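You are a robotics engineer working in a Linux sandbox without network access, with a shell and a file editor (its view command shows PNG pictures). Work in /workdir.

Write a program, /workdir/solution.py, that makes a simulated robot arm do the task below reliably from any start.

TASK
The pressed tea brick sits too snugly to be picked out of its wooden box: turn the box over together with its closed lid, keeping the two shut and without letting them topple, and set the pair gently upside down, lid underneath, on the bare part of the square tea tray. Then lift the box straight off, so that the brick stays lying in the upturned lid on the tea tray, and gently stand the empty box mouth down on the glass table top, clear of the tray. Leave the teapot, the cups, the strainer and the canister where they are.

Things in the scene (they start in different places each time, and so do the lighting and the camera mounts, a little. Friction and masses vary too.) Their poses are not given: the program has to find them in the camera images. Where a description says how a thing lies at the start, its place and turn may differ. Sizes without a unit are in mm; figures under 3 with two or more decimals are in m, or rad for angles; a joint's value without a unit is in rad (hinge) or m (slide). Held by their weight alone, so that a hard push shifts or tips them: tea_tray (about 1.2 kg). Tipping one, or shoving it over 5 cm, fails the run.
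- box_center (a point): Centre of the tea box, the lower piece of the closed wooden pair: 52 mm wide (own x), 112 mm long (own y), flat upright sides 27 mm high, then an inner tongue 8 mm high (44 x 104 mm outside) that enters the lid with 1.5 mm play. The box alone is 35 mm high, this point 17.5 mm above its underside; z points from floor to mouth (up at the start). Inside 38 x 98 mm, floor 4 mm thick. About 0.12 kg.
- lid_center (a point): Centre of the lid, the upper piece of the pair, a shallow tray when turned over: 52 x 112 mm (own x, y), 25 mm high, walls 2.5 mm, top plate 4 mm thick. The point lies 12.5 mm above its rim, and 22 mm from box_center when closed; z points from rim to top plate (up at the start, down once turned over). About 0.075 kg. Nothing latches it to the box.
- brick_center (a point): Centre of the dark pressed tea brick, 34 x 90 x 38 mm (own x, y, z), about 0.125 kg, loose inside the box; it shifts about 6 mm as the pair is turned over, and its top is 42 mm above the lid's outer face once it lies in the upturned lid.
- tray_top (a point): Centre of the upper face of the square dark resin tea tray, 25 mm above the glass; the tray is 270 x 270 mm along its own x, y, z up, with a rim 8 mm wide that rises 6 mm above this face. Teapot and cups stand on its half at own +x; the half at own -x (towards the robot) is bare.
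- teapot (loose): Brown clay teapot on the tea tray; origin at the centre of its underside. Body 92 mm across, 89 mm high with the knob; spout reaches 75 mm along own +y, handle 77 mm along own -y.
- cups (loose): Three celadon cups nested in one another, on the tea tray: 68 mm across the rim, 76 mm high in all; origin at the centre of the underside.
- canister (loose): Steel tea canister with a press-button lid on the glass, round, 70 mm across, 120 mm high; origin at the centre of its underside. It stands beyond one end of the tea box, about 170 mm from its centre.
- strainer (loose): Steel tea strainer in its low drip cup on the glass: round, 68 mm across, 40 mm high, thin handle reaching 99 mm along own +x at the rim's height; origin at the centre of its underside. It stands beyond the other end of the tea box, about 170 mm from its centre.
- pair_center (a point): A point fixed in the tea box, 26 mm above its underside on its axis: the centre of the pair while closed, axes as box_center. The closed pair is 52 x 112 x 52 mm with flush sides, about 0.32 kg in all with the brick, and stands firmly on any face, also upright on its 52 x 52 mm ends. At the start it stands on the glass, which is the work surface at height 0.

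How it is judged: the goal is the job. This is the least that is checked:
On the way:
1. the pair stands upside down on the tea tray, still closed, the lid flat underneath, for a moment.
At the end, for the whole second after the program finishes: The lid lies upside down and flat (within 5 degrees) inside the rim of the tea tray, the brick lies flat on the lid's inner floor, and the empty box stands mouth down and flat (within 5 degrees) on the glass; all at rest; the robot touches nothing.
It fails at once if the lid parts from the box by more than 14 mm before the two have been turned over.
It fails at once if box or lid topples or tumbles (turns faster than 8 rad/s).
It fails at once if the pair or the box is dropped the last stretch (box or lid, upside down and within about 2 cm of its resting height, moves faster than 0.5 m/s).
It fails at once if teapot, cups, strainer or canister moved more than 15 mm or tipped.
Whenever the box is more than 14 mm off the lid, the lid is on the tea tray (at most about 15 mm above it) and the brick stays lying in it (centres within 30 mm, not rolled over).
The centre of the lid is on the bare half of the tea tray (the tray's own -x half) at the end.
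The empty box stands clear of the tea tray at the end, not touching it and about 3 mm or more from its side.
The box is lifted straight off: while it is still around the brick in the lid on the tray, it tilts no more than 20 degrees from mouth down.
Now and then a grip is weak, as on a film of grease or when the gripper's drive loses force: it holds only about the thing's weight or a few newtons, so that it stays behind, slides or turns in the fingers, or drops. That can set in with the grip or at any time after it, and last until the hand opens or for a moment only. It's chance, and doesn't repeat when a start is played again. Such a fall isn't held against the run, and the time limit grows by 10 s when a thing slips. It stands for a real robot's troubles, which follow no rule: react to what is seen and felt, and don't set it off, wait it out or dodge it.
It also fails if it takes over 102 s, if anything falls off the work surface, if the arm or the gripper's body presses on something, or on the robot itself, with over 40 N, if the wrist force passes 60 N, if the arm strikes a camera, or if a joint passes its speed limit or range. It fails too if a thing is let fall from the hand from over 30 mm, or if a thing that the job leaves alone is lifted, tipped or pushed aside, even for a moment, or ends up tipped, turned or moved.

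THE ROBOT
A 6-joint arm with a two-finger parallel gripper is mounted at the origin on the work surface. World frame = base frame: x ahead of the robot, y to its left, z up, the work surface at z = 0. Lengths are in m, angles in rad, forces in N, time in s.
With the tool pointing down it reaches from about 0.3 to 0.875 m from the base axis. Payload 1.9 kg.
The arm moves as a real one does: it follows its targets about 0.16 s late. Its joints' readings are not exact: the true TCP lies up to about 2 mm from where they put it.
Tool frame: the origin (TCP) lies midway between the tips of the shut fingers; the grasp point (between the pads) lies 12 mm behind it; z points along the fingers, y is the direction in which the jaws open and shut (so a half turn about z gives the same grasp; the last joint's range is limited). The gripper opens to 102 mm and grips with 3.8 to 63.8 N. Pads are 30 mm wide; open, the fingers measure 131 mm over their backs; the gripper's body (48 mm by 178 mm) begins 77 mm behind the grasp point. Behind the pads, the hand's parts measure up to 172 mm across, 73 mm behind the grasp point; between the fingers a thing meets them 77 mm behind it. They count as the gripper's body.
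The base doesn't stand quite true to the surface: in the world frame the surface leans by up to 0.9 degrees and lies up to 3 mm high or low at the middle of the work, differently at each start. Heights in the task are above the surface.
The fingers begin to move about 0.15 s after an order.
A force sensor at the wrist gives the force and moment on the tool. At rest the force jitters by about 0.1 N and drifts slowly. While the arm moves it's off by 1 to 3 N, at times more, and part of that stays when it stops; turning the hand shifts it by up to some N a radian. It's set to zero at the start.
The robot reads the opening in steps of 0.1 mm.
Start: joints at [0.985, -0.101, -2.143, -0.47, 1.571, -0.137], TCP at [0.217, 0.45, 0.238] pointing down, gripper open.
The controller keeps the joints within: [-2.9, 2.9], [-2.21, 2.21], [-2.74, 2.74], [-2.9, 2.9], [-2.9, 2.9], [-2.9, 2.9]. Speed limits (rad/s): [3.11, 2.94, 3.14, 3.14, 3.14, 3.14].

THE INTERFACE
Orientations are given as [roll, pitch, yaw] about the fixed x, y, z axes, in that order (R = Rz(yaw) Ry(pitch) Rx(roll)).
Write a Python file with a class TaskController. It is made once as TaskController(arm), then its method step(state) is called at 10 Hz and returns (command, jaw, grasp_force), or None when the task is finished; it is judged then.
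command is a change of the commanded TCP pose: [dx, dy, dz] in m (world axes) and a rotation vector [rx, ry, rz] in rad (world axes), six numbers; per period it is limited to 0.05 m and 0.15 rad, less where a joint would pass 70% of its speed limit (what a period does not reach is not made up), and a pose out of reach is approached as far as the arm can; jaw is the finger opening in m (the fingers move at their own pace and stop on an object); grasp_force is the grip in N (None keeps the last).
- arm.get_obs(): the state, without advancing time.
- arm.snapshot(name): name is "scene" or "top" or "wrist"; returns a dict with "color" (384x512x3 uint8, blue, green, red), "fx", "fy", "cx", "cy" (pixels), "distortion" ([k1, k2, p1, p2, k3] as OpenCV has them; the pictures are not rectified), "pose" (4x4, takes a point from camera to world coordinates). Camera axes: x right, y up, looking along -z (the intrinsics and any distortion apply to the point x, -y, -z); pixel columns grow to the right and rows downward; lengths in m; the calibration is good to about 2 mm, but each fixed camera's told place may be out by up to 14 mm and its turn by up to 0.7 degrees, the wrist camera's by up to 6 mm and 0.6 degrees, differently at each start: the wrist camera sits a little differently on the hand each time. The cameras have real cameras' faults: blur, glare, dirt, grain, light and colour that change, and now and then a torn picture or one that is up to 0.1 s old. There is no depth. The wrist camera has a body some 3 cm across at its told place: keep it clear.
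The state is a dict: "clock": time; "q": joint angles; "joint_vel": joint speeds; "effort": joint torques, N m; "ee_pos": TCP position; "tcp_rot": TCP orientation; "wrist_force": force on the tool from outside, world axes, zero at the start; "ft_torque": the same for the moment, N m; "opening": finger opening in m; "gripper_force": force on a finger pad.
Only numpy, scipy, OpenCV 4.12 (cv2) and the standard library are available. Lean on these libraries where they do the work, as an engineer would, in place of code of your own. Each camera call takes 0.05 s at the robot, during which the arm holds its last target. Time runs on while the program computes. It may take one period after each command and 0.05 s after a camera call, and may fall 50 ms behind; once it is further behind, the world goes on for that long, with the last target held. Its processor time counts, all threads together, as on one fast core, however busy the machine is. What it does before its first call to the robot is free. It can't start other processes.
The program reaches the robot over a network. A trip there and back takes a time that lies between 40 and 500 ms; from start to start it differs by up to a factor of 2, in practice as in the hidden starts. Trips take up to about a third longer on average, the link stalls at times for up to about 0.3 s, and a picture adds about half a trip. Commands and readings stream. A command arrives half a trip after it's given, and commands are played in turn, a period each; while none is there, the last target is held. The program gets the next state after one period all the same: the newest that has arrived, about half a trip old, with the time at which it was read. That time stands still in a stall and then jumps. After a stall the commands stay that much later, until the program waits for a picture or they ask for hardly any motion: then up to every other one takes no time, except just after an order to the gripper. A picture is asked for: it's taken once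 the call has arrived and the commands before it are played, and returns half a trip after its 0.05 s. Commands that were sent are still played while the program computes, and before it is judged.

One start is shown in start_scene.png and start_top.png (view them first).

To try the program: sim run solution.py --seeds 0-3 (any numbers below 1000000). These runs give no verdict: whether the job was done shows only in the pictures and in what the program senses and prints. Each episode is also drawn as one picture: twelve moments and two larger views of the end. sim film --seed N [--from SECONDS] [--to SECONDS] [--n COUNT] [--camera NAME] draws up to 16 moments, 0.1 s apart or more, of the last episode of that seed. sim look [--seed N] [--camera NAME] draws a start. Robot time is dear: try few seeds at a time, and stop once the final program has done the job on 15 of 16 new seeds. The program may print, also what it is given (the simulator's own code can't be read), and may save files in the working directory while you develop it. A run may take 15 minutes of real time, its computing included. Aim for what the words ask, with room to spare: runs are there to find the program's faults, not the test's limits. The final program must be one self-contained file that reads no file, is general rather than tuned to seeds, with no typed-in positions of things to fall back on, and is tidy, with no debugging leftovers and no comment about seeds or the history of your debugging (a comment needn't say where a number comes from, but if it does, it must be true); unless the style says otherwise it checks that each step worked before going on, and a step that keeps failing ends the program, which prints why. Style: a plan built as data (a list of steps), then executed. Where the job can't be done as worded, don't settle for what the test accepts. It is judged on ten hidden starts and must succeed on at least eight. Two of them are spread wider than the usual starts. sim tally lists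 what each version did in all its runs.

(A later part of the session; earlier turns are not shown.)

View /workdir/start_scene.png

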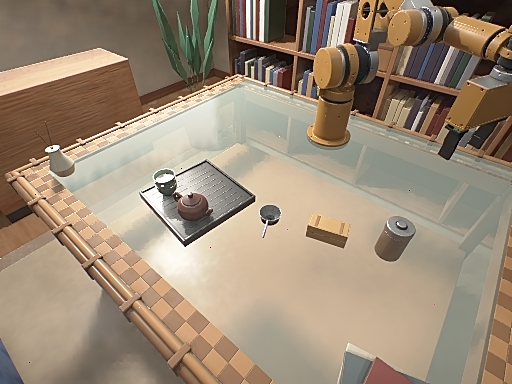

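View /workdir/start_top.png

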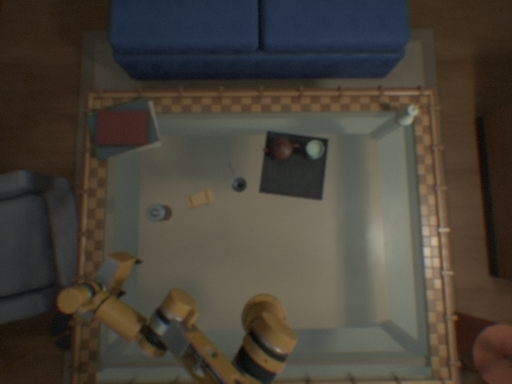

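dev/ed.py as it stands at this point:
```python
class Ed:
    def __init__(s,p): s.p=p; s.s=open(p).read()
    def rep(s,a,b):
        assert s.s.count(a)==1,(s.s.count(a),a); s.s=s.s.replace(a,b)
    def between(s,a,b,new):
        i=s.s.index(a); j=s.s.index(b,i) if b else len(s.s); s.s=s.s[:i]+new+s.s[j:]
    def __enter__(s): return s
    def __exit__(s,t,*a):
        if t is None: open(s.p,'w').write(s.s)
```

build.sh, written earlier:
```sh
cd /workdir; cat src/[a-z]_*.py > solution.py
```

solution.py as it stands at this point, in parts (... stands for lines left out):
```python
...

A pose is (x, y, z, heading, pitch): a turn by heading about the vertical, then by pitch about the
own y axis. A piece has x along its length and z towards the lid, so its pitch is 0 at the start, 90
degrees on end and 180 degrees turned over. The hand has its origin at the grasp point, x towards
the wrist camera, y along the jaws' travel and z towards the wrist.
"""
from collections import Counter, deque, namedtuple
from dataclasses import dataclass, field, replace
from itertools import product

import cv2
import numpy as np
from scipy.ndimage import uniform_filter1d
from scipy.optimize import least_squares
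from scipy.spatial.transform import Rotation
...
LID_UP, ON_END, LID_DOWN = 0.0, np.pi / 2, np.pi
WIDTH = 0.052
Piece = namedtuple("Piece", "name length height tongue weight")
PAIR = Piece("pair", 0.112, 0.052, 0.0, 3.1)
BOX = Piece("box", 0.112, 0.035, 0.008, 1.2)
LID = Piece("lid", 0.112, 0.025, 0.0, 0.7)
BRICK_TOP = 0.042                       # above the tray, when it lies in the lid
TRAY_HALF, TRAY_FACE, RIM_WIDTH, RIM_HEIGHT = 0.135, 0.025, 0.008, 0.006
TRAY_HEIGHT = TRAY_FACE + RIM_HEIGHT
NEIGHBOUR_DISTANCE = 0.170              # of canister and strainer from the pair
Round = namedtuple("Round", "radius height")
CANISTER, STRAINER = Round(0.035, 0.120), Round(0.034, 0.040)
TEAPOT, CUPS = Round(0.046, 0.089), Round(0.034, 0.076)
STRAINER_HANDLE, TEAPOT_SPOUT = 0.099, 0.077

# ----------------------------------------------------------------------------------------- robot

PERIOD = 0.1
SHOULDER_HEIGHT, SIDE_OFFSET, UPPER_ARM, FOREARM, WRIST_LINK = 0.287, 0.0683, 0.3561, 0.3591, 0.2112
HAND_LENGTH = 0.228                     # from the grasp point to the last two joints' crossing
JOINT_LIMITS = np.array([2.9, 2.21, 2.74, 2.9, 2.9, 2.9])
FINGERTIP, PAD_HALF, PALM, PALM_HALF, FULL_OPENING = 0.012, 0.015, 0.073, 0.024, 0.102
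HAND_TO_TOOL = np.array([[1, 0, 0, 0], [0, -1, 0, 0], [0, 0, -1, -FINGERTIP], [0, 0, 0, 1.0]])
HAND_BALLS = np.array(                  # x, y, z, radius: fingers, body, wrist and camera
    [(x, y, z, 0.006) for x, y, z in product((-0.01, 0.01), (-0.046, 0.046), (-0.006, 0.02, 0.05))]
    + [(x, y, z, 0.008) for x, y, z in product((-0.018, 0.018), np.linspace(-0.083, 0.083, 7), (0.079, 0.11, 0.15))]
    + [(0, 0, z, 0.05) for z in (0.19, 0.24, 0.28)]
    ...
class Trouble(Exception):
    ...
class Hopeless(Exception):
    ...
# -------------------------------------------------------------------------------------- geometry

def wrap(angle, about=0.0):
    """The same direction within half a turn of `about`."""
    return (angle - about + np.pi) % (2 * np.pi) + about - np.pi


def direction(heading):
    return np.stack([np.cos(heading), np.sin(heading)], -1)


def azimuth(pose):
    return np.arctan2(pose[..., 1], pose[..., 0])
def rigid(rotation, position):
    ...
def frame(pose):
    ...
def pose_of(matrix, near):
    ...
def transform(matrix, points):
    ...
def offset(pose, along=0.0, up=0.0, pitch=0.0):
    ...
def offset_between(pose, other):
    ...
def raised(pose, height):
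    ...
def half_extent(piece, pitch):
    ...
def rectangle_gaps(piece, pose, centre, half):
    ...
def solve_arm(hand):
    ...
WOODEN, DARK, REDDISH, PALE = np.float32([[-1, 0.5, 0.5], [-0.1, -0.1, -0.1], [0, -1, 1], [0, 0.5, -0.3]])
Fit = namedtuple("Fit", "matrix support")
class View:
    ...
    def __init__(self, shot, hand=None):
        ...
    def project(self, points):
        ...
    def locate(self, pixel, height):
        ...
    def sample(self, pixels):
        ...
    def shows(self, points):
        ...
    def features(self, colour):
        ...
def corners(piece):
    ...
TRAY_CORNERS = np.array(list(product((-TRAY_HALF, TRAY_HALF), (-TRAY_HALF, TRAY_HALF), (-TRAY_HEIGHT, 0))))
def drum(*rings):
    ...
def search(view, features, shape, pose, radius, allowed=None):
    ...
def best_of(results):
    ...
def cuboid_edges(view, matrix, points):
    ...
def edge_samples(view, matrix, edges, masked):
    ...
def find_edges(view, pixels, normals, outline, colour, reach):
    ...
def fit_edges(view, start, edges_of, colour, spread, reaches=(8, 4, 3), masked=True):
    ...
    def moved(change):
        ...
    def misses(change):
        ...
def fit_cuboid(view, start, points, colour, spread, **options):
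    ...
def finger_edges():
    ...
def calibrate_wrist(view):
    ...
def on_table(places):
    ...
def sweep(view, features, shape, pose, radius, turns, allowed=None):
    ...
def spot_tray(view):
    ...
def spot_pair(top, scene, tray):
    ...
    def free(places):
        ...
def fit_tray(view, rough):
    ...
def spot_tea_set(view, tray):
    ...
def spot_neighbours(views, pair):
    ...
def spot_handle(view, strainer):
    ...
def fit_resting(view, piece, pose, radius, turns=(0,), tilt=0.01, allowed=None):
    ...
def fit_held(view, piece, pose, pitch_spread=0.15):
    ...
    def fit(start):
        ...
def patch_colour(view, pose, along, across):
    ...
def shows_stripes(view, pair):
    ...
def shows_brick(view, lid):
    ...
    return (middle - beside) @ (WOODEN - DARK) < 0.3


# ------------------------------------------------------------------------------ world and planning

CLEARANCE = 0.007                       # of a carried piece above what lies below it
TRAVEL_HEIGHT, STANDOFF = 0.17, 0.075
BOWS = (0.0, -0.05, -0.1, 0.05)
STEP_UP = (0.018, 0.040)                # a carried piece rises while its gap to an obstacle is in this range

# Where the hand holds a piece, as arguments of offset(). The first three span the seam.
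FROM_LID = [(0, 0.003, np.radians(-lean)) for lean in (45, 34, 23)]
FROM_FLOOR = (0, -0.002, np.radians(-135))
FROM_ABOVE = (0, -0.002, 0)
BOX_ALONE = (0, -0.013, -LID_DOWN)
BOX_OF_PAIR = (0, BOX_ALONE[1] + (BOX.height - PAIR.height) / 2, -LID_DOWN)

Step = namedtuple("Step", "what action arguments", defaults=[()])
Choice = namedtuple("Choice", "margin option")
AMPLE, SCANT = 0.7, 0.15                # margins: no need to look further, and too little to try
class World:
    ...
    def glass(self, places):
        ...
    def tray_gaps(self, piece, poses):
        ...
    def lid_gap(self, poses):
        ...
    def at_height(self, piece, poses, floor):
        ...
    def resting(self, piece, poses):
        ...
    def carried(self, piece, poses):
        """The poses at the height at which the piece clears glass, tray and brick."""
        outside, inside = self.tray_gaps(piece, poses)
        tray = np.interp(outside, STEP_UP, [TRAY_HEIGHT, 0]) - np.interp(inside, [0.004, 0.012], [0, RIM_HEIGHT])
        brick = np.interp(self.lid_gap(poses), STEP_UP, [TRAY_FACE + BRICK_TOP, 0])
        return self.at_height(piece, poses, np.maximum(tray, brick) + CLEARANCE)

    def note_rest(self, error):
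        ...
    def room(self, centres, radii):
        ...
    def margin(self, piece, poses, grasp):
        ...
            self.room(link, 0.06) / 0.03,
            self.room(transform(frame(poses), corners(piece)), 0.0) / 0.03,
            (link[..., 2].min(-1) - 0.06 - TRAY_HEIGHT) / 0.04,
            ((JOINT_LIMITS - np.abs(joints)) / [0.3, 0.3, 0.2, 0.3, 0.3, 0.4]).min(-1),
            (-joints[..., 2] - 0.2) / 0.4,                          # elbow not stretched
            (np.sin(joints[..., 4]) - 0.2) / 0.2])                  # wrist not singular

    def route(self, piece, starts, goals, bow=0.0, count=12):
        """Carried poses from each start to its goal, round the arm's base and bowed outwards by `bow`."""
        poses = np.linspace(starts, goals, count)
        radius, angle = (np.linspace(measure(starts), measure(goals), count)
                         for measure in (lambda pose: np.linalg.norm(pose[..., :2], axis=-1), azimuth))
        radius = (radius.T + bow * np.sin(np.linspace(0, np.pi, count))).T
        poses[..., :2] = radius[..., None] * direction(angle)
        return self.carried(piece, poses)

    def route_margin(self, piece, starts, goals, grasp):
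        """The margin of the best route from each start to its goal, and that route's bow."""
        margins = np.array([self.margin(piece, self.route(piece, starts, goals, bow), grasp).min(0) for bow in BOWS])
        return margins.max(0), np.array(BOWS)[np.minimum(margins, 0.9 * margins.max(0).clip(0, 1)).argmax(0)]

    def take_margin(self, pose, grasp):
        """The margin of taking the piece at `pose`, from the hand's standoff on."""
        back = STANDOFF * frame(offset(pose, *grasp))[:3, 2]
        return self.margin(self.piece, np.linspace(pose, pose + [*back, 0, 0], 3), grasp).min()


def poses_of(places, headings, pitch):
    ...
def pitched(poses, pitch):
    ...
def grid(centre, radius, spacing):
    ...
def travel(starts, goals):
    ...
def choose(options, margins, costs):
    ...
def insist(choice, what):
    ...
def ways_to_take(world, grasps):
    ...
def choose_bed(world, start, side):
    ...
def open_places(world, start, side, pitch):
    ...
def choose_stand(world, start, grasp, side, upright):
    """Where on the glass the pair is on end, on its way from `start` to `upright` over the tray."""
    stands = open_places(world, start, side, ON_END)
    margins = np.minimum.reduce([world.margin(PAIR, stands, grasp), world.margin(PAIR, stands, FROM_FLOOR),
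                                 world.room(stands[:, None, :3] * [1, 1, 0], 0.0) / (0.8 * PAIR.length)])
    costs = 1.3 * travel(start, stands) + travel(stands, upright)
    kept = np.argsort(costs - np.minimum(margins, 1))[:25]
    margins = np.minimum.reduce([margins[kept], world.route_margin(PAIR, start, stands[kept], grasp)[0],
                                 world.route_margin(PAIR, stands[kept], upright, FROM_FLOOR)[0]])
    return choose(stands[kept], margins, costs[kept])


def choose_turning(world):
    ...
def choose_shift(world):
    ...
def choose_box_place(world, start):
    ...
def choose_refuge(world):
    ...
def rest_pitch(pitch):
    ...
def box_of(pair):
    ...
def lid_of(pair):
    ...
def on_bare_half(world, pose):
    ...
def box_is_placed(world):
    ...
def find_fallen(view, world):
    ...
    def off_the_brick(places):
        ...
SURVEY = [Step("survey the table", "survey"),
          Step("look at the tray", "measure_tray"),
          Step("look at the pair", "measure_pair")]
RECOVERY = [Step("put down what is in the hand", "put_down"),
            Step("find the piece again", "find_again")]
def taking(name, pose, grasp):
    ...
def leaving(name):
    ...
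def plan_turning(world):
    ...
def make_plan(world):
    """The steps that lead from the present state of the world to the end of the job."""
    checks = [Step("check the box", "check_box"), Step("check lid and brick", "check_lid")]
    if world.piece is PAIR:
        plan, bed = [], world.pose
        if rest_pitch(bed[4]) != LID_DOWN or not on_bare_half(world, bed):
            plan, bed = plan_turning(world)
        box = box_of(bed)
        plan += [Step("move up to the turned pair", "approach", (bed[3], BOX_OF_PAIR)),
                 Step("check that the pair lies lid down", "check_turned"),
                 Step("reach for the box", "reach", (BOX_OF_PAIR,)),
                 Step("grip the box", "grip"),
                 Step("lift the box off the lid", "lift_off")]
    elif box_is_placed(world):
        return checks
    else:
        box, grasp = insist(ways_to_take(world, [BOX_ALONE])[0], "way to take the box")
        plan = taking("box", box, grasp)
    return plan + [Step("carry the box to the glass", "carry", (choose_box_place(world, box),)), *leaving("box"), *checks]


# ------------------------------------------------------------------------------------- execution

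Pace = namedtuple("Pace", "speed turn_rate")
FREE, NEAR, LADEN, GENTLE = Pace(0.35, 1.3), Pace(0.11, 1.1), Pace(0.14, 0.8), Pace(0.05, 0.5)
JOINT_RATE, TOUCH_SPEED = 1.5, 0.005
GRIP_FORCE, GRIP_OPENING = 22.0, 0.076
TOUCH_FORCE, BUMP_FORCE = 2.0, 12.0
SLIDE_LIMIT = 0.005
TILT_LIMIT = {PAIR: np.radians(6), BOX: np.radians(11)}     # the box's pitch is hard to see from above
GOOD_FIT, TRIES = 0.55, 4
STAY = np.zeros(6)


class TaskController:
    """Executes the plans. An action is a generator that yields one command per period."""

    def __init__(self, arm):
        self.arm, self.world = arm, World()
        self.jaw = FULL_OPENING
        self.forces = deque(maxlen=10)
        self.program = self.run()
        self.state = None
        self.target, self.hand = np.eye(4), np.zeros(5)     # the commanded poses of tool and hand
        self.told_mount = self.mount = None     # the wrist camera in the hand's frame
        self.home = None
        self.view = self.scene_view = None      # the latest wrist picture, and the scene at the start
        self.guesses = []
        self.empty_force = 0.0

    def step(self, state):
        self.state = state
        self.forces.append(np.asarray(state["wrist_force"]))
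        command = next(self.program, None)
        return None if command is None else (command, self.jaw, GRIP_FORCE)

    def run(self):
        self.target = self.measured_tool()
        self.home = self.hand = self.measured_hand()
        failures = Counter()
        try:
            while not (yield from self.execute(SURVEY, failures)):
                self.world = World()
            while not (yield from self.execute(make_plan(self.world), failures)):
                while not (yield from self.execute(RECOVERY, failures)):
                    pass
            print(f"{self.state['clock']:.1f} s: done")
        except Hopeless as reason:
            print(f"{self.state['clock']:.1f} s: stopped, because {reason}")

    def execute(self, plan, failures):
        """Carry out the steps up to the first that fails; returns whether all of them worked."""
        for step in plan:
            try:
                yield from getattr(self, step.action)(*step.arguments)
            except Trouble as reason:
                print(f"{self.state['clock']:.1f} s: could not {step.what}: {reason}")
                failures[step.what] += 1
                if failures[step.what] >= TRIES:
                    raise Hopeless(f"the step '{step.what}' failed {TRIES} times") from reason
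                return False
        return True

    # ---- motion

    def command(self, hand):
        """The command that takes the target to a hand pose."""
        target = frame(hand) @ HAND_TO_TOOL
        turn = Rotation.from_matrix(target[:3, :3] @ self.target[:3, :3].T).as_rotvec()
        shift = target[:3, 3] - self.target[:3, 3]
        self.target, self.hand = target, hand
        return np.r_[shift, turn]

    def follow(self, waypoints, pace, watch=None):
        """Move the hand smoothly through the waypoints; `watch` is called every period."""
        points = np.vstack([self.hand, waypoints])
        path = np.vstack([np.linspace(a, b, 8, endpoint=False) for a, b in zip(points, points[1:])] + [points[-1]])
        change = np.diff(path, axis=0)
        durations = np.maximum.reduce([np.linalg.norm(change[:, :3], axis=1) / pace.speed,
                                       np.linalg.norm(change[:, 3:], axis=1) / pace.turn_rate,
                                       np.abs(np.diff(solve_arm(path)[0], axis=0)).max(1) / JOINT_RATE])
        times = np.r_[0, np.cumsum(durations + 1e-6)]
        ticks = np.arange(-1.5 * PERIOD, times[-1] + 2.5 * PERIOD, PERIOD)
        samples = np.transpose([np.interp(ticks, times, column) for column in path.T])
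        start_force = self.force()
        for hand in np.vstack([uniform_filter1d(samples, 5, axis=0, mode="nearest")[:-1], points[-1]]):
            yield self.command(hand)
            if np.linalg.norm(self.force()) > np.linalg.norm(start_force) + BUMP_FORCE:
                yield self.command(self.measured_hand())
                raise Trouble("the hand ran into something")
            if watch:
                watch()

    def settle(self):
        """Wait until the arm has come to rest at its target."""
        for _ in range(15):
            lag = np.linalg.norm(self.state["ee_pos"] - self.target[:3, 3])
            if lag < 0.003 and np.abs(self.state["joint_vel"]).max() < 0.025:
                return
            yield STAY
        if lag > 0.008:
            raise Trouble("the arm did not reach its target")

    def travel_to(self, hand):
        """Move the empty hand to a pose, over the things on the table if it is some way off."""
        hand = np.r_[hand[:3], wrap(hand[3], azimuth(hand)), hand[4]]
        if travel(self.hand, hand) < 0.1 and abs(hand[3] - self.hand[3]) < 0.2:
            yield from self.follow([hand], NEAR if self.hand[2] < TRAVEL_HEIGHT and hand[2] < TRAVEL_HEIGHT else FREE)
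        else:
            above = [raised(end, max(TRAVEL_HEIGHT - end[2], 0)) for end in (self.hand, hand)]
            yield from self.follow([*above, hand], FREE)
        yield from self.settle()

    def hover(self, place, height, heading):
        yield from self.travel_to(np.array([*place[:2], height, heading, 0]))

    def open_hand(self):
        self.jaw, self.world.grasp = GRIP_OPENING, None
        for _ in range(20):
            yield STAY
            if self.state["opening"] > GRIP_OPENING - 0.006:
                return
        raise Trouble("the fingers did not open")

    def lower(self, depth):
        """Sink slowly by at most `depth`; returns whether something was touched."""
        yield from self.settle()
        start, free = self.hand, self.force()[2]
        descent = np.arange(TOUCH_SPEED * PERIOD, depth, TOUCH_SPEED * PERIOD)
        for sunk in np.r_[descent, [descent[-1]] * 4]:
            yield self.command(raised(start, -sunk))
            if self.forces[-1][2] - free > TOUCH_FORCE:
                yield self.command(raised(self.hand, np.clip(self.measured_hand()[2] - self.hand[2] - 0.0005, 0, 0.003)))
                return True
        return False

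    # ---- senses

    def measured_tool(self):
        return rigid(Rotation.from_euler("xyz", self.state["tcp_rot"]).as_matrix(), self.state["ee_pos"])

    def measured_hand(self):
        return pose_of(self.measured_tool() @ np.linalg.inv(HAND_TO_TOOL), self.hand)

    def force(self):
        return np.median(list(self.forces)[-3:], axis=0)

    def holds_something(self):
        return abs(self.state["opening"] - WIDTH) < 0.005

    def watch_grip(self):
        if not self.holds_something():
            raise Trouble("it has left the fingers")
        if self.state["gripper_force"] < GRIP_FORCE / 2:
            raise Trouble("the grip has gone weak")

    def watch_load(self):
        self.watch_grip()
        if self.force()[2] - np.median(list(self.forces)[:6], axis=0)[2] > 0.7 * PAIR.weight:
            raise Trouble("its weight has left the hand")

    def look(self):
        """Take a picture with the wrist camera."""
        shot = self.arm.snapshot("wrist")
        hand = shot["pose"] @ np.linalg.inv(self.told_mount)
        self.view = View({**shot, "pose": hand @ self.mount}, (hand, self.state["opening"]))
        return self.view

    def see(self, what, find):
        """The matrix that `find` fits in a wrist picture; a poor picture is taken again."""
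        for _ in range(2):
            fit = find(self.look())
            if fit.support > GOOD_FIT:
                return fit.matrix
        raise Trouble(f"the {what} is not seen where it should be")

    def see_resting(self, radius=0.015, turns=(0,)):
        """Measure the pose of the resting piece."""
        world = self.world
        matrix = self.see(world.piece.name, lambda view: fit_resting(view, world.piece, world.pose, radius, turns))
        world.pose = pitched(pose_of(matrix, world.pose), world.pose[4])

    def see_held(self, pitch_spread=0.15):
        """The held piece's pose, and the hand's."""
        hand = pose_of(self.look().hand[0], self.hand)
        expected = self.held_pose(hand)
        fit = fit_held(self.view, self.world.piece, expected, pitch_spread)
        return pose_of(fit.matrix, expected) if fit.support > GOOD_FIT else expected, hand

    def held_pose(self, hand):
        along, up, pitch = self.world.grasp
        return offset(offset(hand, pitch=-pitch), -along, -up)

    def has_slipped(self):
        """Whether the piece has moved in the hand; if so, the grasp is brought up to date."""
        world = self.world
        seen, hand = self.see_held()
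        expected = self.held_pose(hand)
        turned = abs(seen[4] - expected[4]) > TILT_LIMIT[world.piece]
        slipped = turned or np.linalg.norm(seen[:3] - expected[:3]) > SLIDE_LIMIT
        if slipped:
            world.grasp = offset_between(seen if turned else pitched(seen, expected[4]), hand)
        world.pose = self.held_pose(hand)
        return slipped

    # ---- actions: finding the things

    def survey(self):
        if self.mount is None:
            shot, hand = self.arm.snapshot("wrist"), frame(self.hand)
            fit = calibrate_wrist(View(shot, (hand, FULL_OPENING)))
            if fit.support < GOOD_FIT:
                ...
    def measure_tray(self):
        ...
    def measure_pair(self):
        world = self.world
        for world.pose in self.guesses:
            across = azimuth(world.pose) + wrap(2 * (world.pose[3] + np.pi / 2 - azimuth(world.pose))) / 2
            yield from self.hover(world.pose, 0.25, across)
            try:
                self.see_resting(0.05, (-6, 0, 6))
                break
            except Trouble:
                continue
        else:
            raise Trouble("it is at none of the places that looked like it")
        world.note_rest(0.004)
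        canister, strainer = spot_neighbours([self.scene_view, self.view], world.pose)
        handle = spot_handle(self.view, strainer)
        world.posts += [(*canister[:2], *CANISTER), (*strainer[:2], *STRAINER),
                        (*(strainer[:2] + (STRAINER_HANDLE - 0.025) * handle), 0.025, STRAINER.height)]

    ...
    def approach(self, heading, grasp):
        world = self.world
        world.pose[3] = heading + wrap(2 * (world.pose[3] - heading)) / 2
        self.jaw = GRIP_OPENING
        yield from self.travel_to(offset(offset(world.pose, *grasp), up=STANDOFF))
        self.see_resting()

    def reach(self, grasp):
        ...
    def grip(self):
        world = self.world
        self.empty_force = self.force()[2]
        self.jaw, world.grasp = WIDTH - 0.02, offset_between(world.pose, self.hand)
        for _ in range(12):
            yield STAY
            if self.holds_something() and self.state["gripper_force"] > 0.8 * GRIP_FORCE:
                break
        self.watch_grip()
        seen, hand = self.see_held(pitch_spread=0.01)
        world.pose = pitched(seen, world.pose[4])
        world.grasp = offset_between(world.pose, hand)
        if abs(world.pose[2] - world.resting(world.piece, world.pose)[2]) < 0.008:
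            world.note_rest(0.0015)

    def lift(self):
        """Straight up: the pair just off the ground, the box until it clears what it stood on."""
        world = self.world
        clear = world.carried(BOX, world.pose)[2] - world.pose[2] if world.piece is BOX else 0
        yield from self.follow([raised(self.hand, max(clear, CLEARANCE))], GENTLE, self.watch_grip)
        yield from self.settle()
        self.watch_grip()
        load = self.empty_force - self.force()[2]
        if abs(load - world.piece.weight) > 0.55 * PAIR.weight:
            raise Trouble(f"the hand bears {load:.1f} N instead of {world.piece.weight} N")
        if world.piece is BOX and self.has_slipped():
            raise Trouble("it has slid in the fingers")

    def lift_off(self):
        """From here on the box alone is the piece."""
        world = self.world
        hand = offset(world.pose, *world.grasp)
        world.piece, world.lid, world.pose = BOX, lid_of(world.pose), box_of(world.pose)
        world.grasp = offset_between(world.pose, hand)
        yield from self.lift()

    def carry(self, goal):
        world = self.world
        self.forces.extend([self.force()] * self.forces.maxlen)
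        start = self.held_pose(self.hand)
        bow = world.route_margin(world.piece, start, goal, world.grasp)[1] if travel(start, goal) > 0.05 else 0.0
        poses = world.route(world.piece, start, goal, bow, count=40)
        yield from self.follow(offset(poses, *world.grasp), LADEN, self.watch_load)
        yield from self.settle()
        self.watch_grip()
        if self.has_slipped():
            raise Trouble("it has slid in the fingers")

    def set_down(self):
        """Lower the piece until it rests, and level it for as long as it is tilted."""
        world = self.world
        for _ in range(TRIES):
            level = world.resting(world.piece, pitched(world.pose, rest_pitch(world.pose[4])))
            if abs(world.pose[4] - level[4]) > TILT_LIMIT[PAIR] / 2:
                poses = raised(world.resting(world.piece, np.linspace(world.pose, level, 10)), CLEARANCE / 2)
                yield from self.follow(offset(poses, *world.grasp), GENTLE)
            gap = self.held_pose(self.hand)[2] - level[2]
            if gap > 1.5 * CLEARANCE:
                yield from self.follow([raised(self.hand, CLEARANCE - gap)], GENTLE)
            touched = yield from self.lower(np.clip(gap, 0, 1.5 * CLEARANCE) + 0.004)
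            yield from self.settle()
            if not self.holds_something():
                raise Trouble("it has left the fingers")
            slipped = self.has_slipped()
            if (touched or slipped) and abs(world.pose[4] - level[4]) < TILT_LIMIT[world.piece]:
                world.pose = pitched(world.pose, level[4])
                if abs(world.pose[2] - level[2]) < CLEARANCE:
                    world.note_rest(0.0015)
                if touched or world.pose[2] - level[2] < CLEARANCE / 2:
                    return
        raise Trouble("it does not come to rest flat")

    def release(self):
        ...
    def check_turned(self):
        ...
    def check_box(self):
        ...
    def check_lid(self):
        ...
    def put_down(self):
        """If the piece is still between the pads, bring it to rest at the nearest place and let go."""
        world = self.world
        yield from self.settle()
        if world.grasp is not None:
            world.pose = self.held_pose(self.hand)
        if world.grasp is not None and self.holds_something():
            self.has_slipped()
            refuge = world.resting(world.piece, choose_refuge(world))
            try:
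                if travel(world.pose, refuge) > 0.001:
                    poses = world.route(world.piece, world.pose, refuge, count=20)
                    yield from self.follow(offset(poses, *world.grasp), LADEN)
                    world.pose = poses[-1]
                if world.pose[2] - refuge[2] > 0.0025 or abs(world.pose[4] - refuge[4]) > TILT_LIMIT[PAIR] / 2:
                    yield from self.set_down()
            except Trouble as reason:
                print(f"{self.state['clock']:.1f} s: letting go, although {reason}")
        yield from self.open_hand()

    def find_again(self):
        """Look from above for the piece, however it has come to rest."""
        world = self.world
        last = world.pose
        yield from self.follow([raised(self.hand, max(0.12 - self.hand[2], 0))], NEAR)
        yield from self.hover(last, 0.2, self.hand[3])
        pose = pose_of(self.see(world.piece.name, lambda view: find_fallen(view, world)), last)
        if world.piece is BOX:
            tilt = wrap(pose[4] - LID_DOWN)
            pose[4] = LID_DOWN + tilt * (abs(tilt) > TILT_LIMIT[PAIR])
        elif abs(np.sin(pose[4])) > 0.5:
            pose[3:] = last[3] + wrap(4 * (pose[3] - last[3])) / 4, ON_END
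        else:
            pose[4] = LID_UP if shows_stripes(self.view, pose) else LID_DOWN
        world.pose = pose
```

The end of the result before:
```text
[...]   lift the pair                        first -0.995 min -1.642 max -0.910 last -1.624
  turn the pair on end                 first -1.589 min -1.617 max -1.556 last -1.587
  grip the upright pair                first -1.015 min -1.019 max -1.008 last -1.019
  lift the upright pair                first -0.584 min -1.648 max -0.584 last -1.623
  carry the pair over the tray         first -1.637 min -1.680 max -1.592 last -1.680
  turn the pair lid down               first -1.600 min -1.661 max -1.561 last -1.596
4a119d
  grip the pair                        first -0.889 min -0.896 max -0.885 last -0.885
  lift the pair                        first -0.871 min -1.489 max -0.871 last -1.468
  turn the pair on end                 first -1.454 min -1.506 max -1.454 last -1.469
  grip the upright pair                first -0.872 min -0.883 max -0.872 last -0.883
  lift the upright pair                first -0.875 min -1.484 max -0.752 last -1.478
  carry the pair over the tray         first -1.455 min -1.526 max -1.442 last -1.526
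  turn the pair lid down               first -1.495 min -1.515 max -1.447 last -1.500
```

```bash
cd /workdir; python3 - <<'E'
import sys; sys.path.insert(0,'dev')
from ed import Ed
with Ed('src/a_geometry.py') as e:
    e.rep("JOINT_LIMITS =","SENSOR_LEVER = 0.2                      # from the grasp point to the force sensor\nJOINT_LIMITS =")
with Ed('src/c_plan.py') as e:
    e.rep("BOWS = (0.0, -0.05, -0.1, 0.05)\n","BRICK_CLEARANCE = 0.012\n")
    e.rep("# Where the hand holds",'''# How far a route bows outwards and upwards, and the most margin it is credited with: falls must stay short.
Detour = namedtuple("Detour", "out up worth")
DETOURS = [Detour(0, 0, 1), Detour(-0.05, 0, 1), Detour(-0.1, 0, 1), Detour(0.05, 0, 1), Detour(0, 0.06, 0.4), Detour(0, 0.14, 0.3)]

# Where the hand holds''')
    e.rep("[TRAY_FACE + BRICK_TOP, 0])","[TRAY_FACE + BRICK_TOP + BRICK_CLEARANCE - CLEARANCE, 0])")
    e.between("    def route(self","    def take_margin",'''    def route(self, piece, starts, goals, detour=DETOURS[0], count=12):
        """Carried poses from each start to its goal, round the arm's base."""
        poses = np.linspace(starts, goals, count)
        radius, angle = (np.linspace(measure(poses[0]), measure(poses[-1]), count)
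                         for measure in (lambda pose: np.linalg.norm(pose[..., :2], axis=-1), azimuth))
        bow = np.sin(np.linspace(0, np.pi, count)).reshape(-1, *[1] * (poses.ndim - 2))
        poses[..., :2] = (radius + detour.out * bow)[..., None] * direction(angle)
        poses = self.carried(piece, poses)
        poses[..., 2] += detour.up * np.minimum(2 * bow, 1)
        return poses

    def route_margins(self, piece, starts, goals, grasp):
        """For each detour, the margin of the route from each start to its goal."""
        return np.array([np.minimum(self.margin(piece, self.route(piece, starts, goals, detour), grasp).min(0), detour.worth)
                         for detour in DETOURS])

    def route_margin(self, piece, starts, goals, grasp):
        return self.route_margins(piece, starts, goals, grasp).max(0)

    def best_route(self, start, goal):
        """The poses along which to carry the held piece: the first route that is about as safe as any."""
        margins = self.route_margins(self.piece, start, goal, self.grasp)
        detour = DETOURS[np.argmax(margins > margins.max() - 0.1) if travel(start, goal) > 0.05 else 0]
        return self.route(self.piece, start, goal, detour, count=80)

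''')
    import re
    e.s=re.sub(r"(route_margin\(.*?(?:grasp|FROM_FLOOR|BOX_ALONE)\))\[0\]",r"\1",e.s)
with Ed('src/d_exec.py') as e:
    e.rep("1.5, 0.005","1.5, 0.004")
    e.rep("SLIDE_LIMIT = 0.005","SLIDE_LIMIT = 0.006")
    e.rep("self.forces = deque(maxlen=10)","self.readings = deque(maxlen=10)")
    e.rep("self.empty_force = 0.0","self.tare = 0.0")
    e.rep('''        self.forces.append(np.asarray(state["wrist_force"]))
''','''        if not self.readings or state["clock"] > self.readings[-1]["clock"]:
            self.readings.append(state)
''')
    e.rep("self.forces[-1][2] - free",'self.state["wrist_force"][2] - free')
    e.between("    def measured_tool","    def look",'''    def measured_hand(self):
        return pose_of(hand_matrix(self.state), self.hand)

    def force(self):
        return np.median([reading["wrist_force"] for reading in self.readings][-3:], axis=0)

    def load(self):
        return np.median([load_of(reading) for reading in self.readings][-3:])

    def holds_something(self):
        return abs(self.state["opening"] - WIDTH) < 0.005

    def watch_grip(self):
        if not self.holds_something():
            raise Trouble("it has left the fingers")
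        if self.state["gripper_force"] < GRIP_FORCE / 2:
            raise Trouble("the grip has gone weak")

    def watch_load(self, start):
        """Watch for the piece's weight leaving the hand since the reading `start`."""
        self.watch_grip()
        readings = [reading for reading in self.readings if reading["clock"] >= start["clock"]]
        if len(readings) < 5:
            return
        lifts = [reading["wrist_force"][2] for reading in readings]
        lost = min(lifts[-3:]) - np.median(lifts[:-3]) > 0.7 * PAIR.weight
        if all(lean_of(reading) * lean_of(start) > 0 for reading in readings[-4:]):
            lost |= load_of(start) - max(map(load_of, readings[-4:])) > 0.25 * PAIR.weight
        if lost:
            raise Trouble("its weight has left the hand")

''')
    e.rep("self.target = self.measured_tool()","self.target = hand_matrix(self.state) @ HAND_TO_TOOL")
    e.rep('''class TaskController:''','''def hand_matrix(state):
    return rigid(Rotation.from_euler("xyz", state["tcp_rot"]).as_matrix(), state["ee_pos"]) @ np.linalg.inv(HAND_TO_TOOL)


def lean_of(state):
    """The sine of the hand's pitch, or 0 if it is too upright for its load to bend the wrist much."""
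    sine = -hand_matrix(state)[2, 0]
    return sine if abs(sine) > 0.33 else 0.0


def load_of(state):
    """The weight on the hand but for a tare; from the wrist's moment if possible, which is steadier than its force."""
    if lean_of(state):
        return -(state["ft_torque"] @ hand_matrix(state)[:3, 1]) / (lean_of(state) * SENSOR_LEVER)
    return -state["wrist_force"][2]


class TaskController:''')
    e.between("    def has_slipped","    # ---- actions: finding",'''    def has_slipped(self):
        """Whether two pictures in a row show the piece moved in the hand; if so, the grasp is brought up to date."""
        world = self.world
        for _ in range(2):
            seen, hand = self.see_held()
            world.pose = self.held_pose(hand)
            turned = abs(seen[4] - world.pose[4]) > TILT_LIMIT[world.piece]
            if not turned and np.linalg.norm(seen[:3] - world.pose[:3]) < SLIDE_LIMIT:
                return False
        world.pose = seen if turned else pitched(seen, world.pose[4])
        world.grasp = offset_between(world.pose, hand)
        return True

''')
    e.rep("self.empty_force = self.force()[2]","self.tare = self.load()")
    e.rep('''        world.pose = pitched(seen, world.pose[4])
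        world.grasp = offset_between(world.pose, hand)
        if abs''','''        world.grasp = offset_between(pitched((seen + world.pose) / 2, world.pose[4]), hand)
        world.pose = self.held_pose(hand)
        if abs''')
    e.rep('''        load = self.empty_force - self.force()[2]
        if abs(load - world.piece.weight) > 0.55 * PAIR.weight:''','''        load = self.load() - self.tare
        if abs(load - world.piece.weight) > (0.25 if lean_of(self.state) else 0.5) * PAIR.weight:''')
    e.between("    def carry","    def set_down",'''    def carry(self, goal):
        """Carry the piece to just above `goal`, with a look at it there and before it crosses onto the tray."""
        world = self.world
        poses = world.best_route(self.held_pose(self.hand), goal)
        outside = world.tray_gaps(world.piece, poses)[0] > STEP_UP[0]
        for leg in np.split(poses, np.flatnonzero(outside[:-1] & ~outside[1:]) + 1):
            yield from self.follow(offset(leg, *world.grasp), LADEN, partial(self.watch_load, self.state))
            yield from self.settle()
            self.watch_grip()
            if self.has_slipped():
                raise Trouble("it has slid in the fingers")

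''')
    e.rep("world.route(world.piece, world.pose, refuge, count=20)","world.best_route(world.pose, refuge)")
    e.between("        for world.pose in self.guesses","        world.note_rest(0.004)",'''        for guess in self.guesses:
            world.pose = guess
            yield from self.hover(guess, 0.25, aligned(guess[3] + np.pi / 2, azimuth(guess)))
            with suppress(Trouble):
                self.see_resting(0.05, (-6, 0, 6))
                break
        else:
            raise Trouble("it is at none of the places that looked like it")
''')
    e.rep("heading + wrap(2 * (world.pose[3] - heading)) / 2","aligned(world.pose[3], heading)")
    e.rep("last[3] + wrap(4 * (pose[3] - last[3])) / 4","aligned(pose[3], last[3], ways=4)")
with Ed('src/a_geometry.py') as e:
    e.rep("from dataclasses","from contextlib import suppress\nfrom dataclasses")
    e.rep("from itertools","from functools import partial\nfrom itertools")
    e.rep("def direction(",'''def aligned(heading, near, ways=2):
    """Of the evenly spaced headings at which a thing looks the same, the one closest to `near`."""
    return near + wrap(ways * (heading - near)) / ways


def direction(''')
E
sh dev/build.sh; grep -n "route_margin" solution.py; python3 dev/tplan.py 1 300 | cut -c1-200
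```

```text
597:    def route_margins(self, piece, starts, goals, grasp):
602:    def route_margin(self, piece, starts, goals, grasp):
603:        return self.route_margins(piece, starts, goals, grasp).max(0)
607:        margins = self.route_margins(self.piece, start, goal, self.grasp)
688:    margins = np.minimum.reduce([margins[kept], world.route_margin(PAIR, start, stands[kept], grasp),
689:                                 world.route_margin(PAIR, stands[kept], upright, FROM_FLOOR)])
712:    margins = np.minimum.reduce([world.margin(PAIR, places, FROM_LID[0]), world.route_margin(PAIR, start, places, grasp),
724:    margins = np.minimum(margins[kept], world.route_margin(BOX, start, places[kept], BOX_ALONE))
819:    elif pitch == LID_DOWN or world.route_margin(PAIR, start, upright, grasp) < min(choice.margin, AMPLE):
[536.0, -374.0, 31.0, 13.0, 0.0] [666.0, 242.0, 26.0, 72.0, 0.0]  [('way to turn the pair over', 0.48), ('place for the box', 1.0)] [[426.0, 82.0, 56.0, 101.0, 90.0], [455.0, -352.0, 51.0, 93.0, 90.0]
[544.0, -115.0, 31.0, 4.0, 0.0] [680.0, 264.0, 26.0, 123.0, 0.0]  [('way to turn the pair over', 0.76), ('place for the box', 1.0)] [[640.0, 264.0, 56.0, -68.0, 90.0], [480.0, -159.0, 51.0, -96.0, 90.
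[435.0, 272.0, 31.0, 10.0, 0.0] [630.0, -158.0, 26.0, 117.0, 0.0]  [('way to turn the pair over', 0.96), ('place for the box', 1.0)] [[430.0, -78.0, 56.0, -100.0, 90.0], [363.0, 300.0, 51.0, -80.0, 90
[428.0, -311.0, 31.0, 13.0, 0.0] [531.0, 129.0, 26.0, 78.0, 0.0]  [('way to turn the pair over', 0.34), ('place for the box', 0.3)] [[371.0, -31.0, 56.0, 85.0, 90.0], [355.0, -287.0, 51.0, 93.0, 90.0]
[436.0, -217.0, 31.0, 13.0, 0.0] [511.0, 346.0, 26.0, 75.0, 0.0]  [('way to turn the pair over', 0.3), ('place for the box', 1.0)] [[591.0, 226.0, 56.0, -69.0, 90.0], [380.0, -271.0, 51.0, -87.0, 90.0
[646.0, 218.0, 31.0, -11.0, 0.0] [537.0, -203.0, 26.0, 99.0, 0.0]  [('way to turn the pair over', 0.4), ('place for the box', 1.0)] [[617.0, -203.0, 56.0, 72.0, 90.0], [574.0, 191.0, 51.0, 79.0, 90.0]
[486.0, -203.0, 31.0, -8.0, 0.0] [568.0, 166.0, 26.0, 59.0, 0.0]  [('way to turn the pair over', 0.36), ('place for the box', 1.0)] [[608.0, 6.0, 56.0, 91.0, 90.0], [414.0, -233.0, 51.0, 82.0, 90.0], 
[422.0, -279.0, 31.0, 14.0, 0.0] [609.0, 326.0, 26.0, 128.0, 0.0]  [('way to turn the pair over', 0.46), ('place for the box', 1.0)] [[529.0, 46.0, 56.0, -85.0, 90.0], [367.0, -334.0, 51.0, -86.0, 90.
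[432.0, -293.0, 31.0, 11.0, 0.0] [589.0, 322.0, 26.0, 126.0, 0.0]  [('way to turn the pair over', 0.41), ('place for the box', 0.57)] [[469.0, 162.0, 56.0, 109.0, 90.0], [352.0, -268.0, 51.0, 91.0, 90
[508.0, 247.0, 31.0, -14.0, 0.0] [486.0, -301.0, 26.0, 91.0, 0.0]  [('way to turn the pair over', 0.3), ('place for the box', 1.0)] [[366.0, 19.0, 56.0, 93.0, 90.0], [431.0, 246.0, 51.0, 76.0, 90.0], 
[469.0, -351.0, 31.0, 14.0, 0.0] [726.0, 135.0, 26.0, 97.0, 0.0]  [('way to turn the pair over', 0.37), ('place for the box', 1.0)] [[526.0, 15.0, 56.0, -88.0, 90.0], [414.0, -405.0, 51.0, -86.0, 90.0
0 0.7100792930766668 4.7561044279999996 7 {'way to turn the pair over': [0.3, 0.57, 0.77, 0.9], 'place for the box': [0.3, 0.94, 1.0, 1.0], 'shift': [1.0, 1.0, 1.0, 1.0]}
```

```bash
cd /workdir; time sim run dev/wrap.py --seeds 6-11
```

```text
seed 6: ran (65.23 s, 3.64 s of it while the program computed)
  peaks (forces smoothed over 0.04 s; joint_speed as a share of its limit): {'wrist_N': 8.32, 'joint_speed': 0.43}
  printed:
    tag d3897b
    45.3 s: could not carry the box to the glass: it has slid in the fingers
    63.6 s: done
seed 7: ran (53.19 s, 1.17 s of it while the program computed)
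  peaks (forces smoothed over 0.04 s; joint_speed as a share of its limit): {'wrist_N': 8.48, 'joint_speed': 0.45}
  printed:
    tag 980aaf
    51.7 s: done
seed 8: ran (49.24 s, 1.29 s of it while the program computed)
  peaks (forces smoothed over 0.04 s; joint_speed as a share of its limit): {'wrist_N': 10.42, 'joint_speed': 0.48}
  printed:
    tag e64256
    47.7 s: done
seed 9: ran (65.91 s, 3.17 s of it while the program computed)
  peaks (forces smoothed over 0.04 s; joint_speed as a share of its limit): {'wrist_N': 15.39, 'joint_speed': 0.47}
  printed:
    tag 998a20
    13.3 s: could not lift the pair: the grip has gone weak
    64.3 s: done
seed 10: ran (50.19 s, 1.15 s of it while the program computed)
  peaks (forces smoothed over 0.04 s; joint_speed as a share of its limit): {'wrist_N': 8.18, 'joint_speed': 0.46}
  printed:
    tag 5d02f2
    48.6 s: done
seed 11: ran (91.01 s, 10.24 s of it while the program computed)
  peaks (forces smoothed over 0.04 s; joint_speed as a share of its limit): {'wrist_N': 41.38, 'joint_speed': 0.47}
  printed:
    tag 8297ec
    37.2 s: could not lift the box off the lid: the grip has gone weak
    49.1 s: could not carry the box to the glass: it has slid in the fingers
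    57.0 s: could not reach for the box: the hand ran into something
    69.2 s: could not carry the box to the glass: the hand ran into something
    70.7 s: letting go, although the hand ran into something
    77.2 s: could not check lid and brick: the lid is not seen where it should be
    83.5 s: could not check lid and brick: the lid is not seen where it should be
    89.5 s: stopped, because the brick is not seen in the lid on the bare half of the tray
seed 6 drawn, picture: /workdir/pics/film_25_6.png
seed 7 drawn, picture: /workdir/pics/film_25_7.png
seed 8 drawn, picture: /workdir/pics/film_25_8.png
seed 9 drawn, picture: /workdir/pics/film_25_9.png
seed 10 drawn, picture: /workdir/pics/film_25_10.png
seed 11 drawn, picture: /workdir/pics/film_25_11.png
6 run

real	2m59.880s
user	0m0.053s
sys	0m0.008s
```

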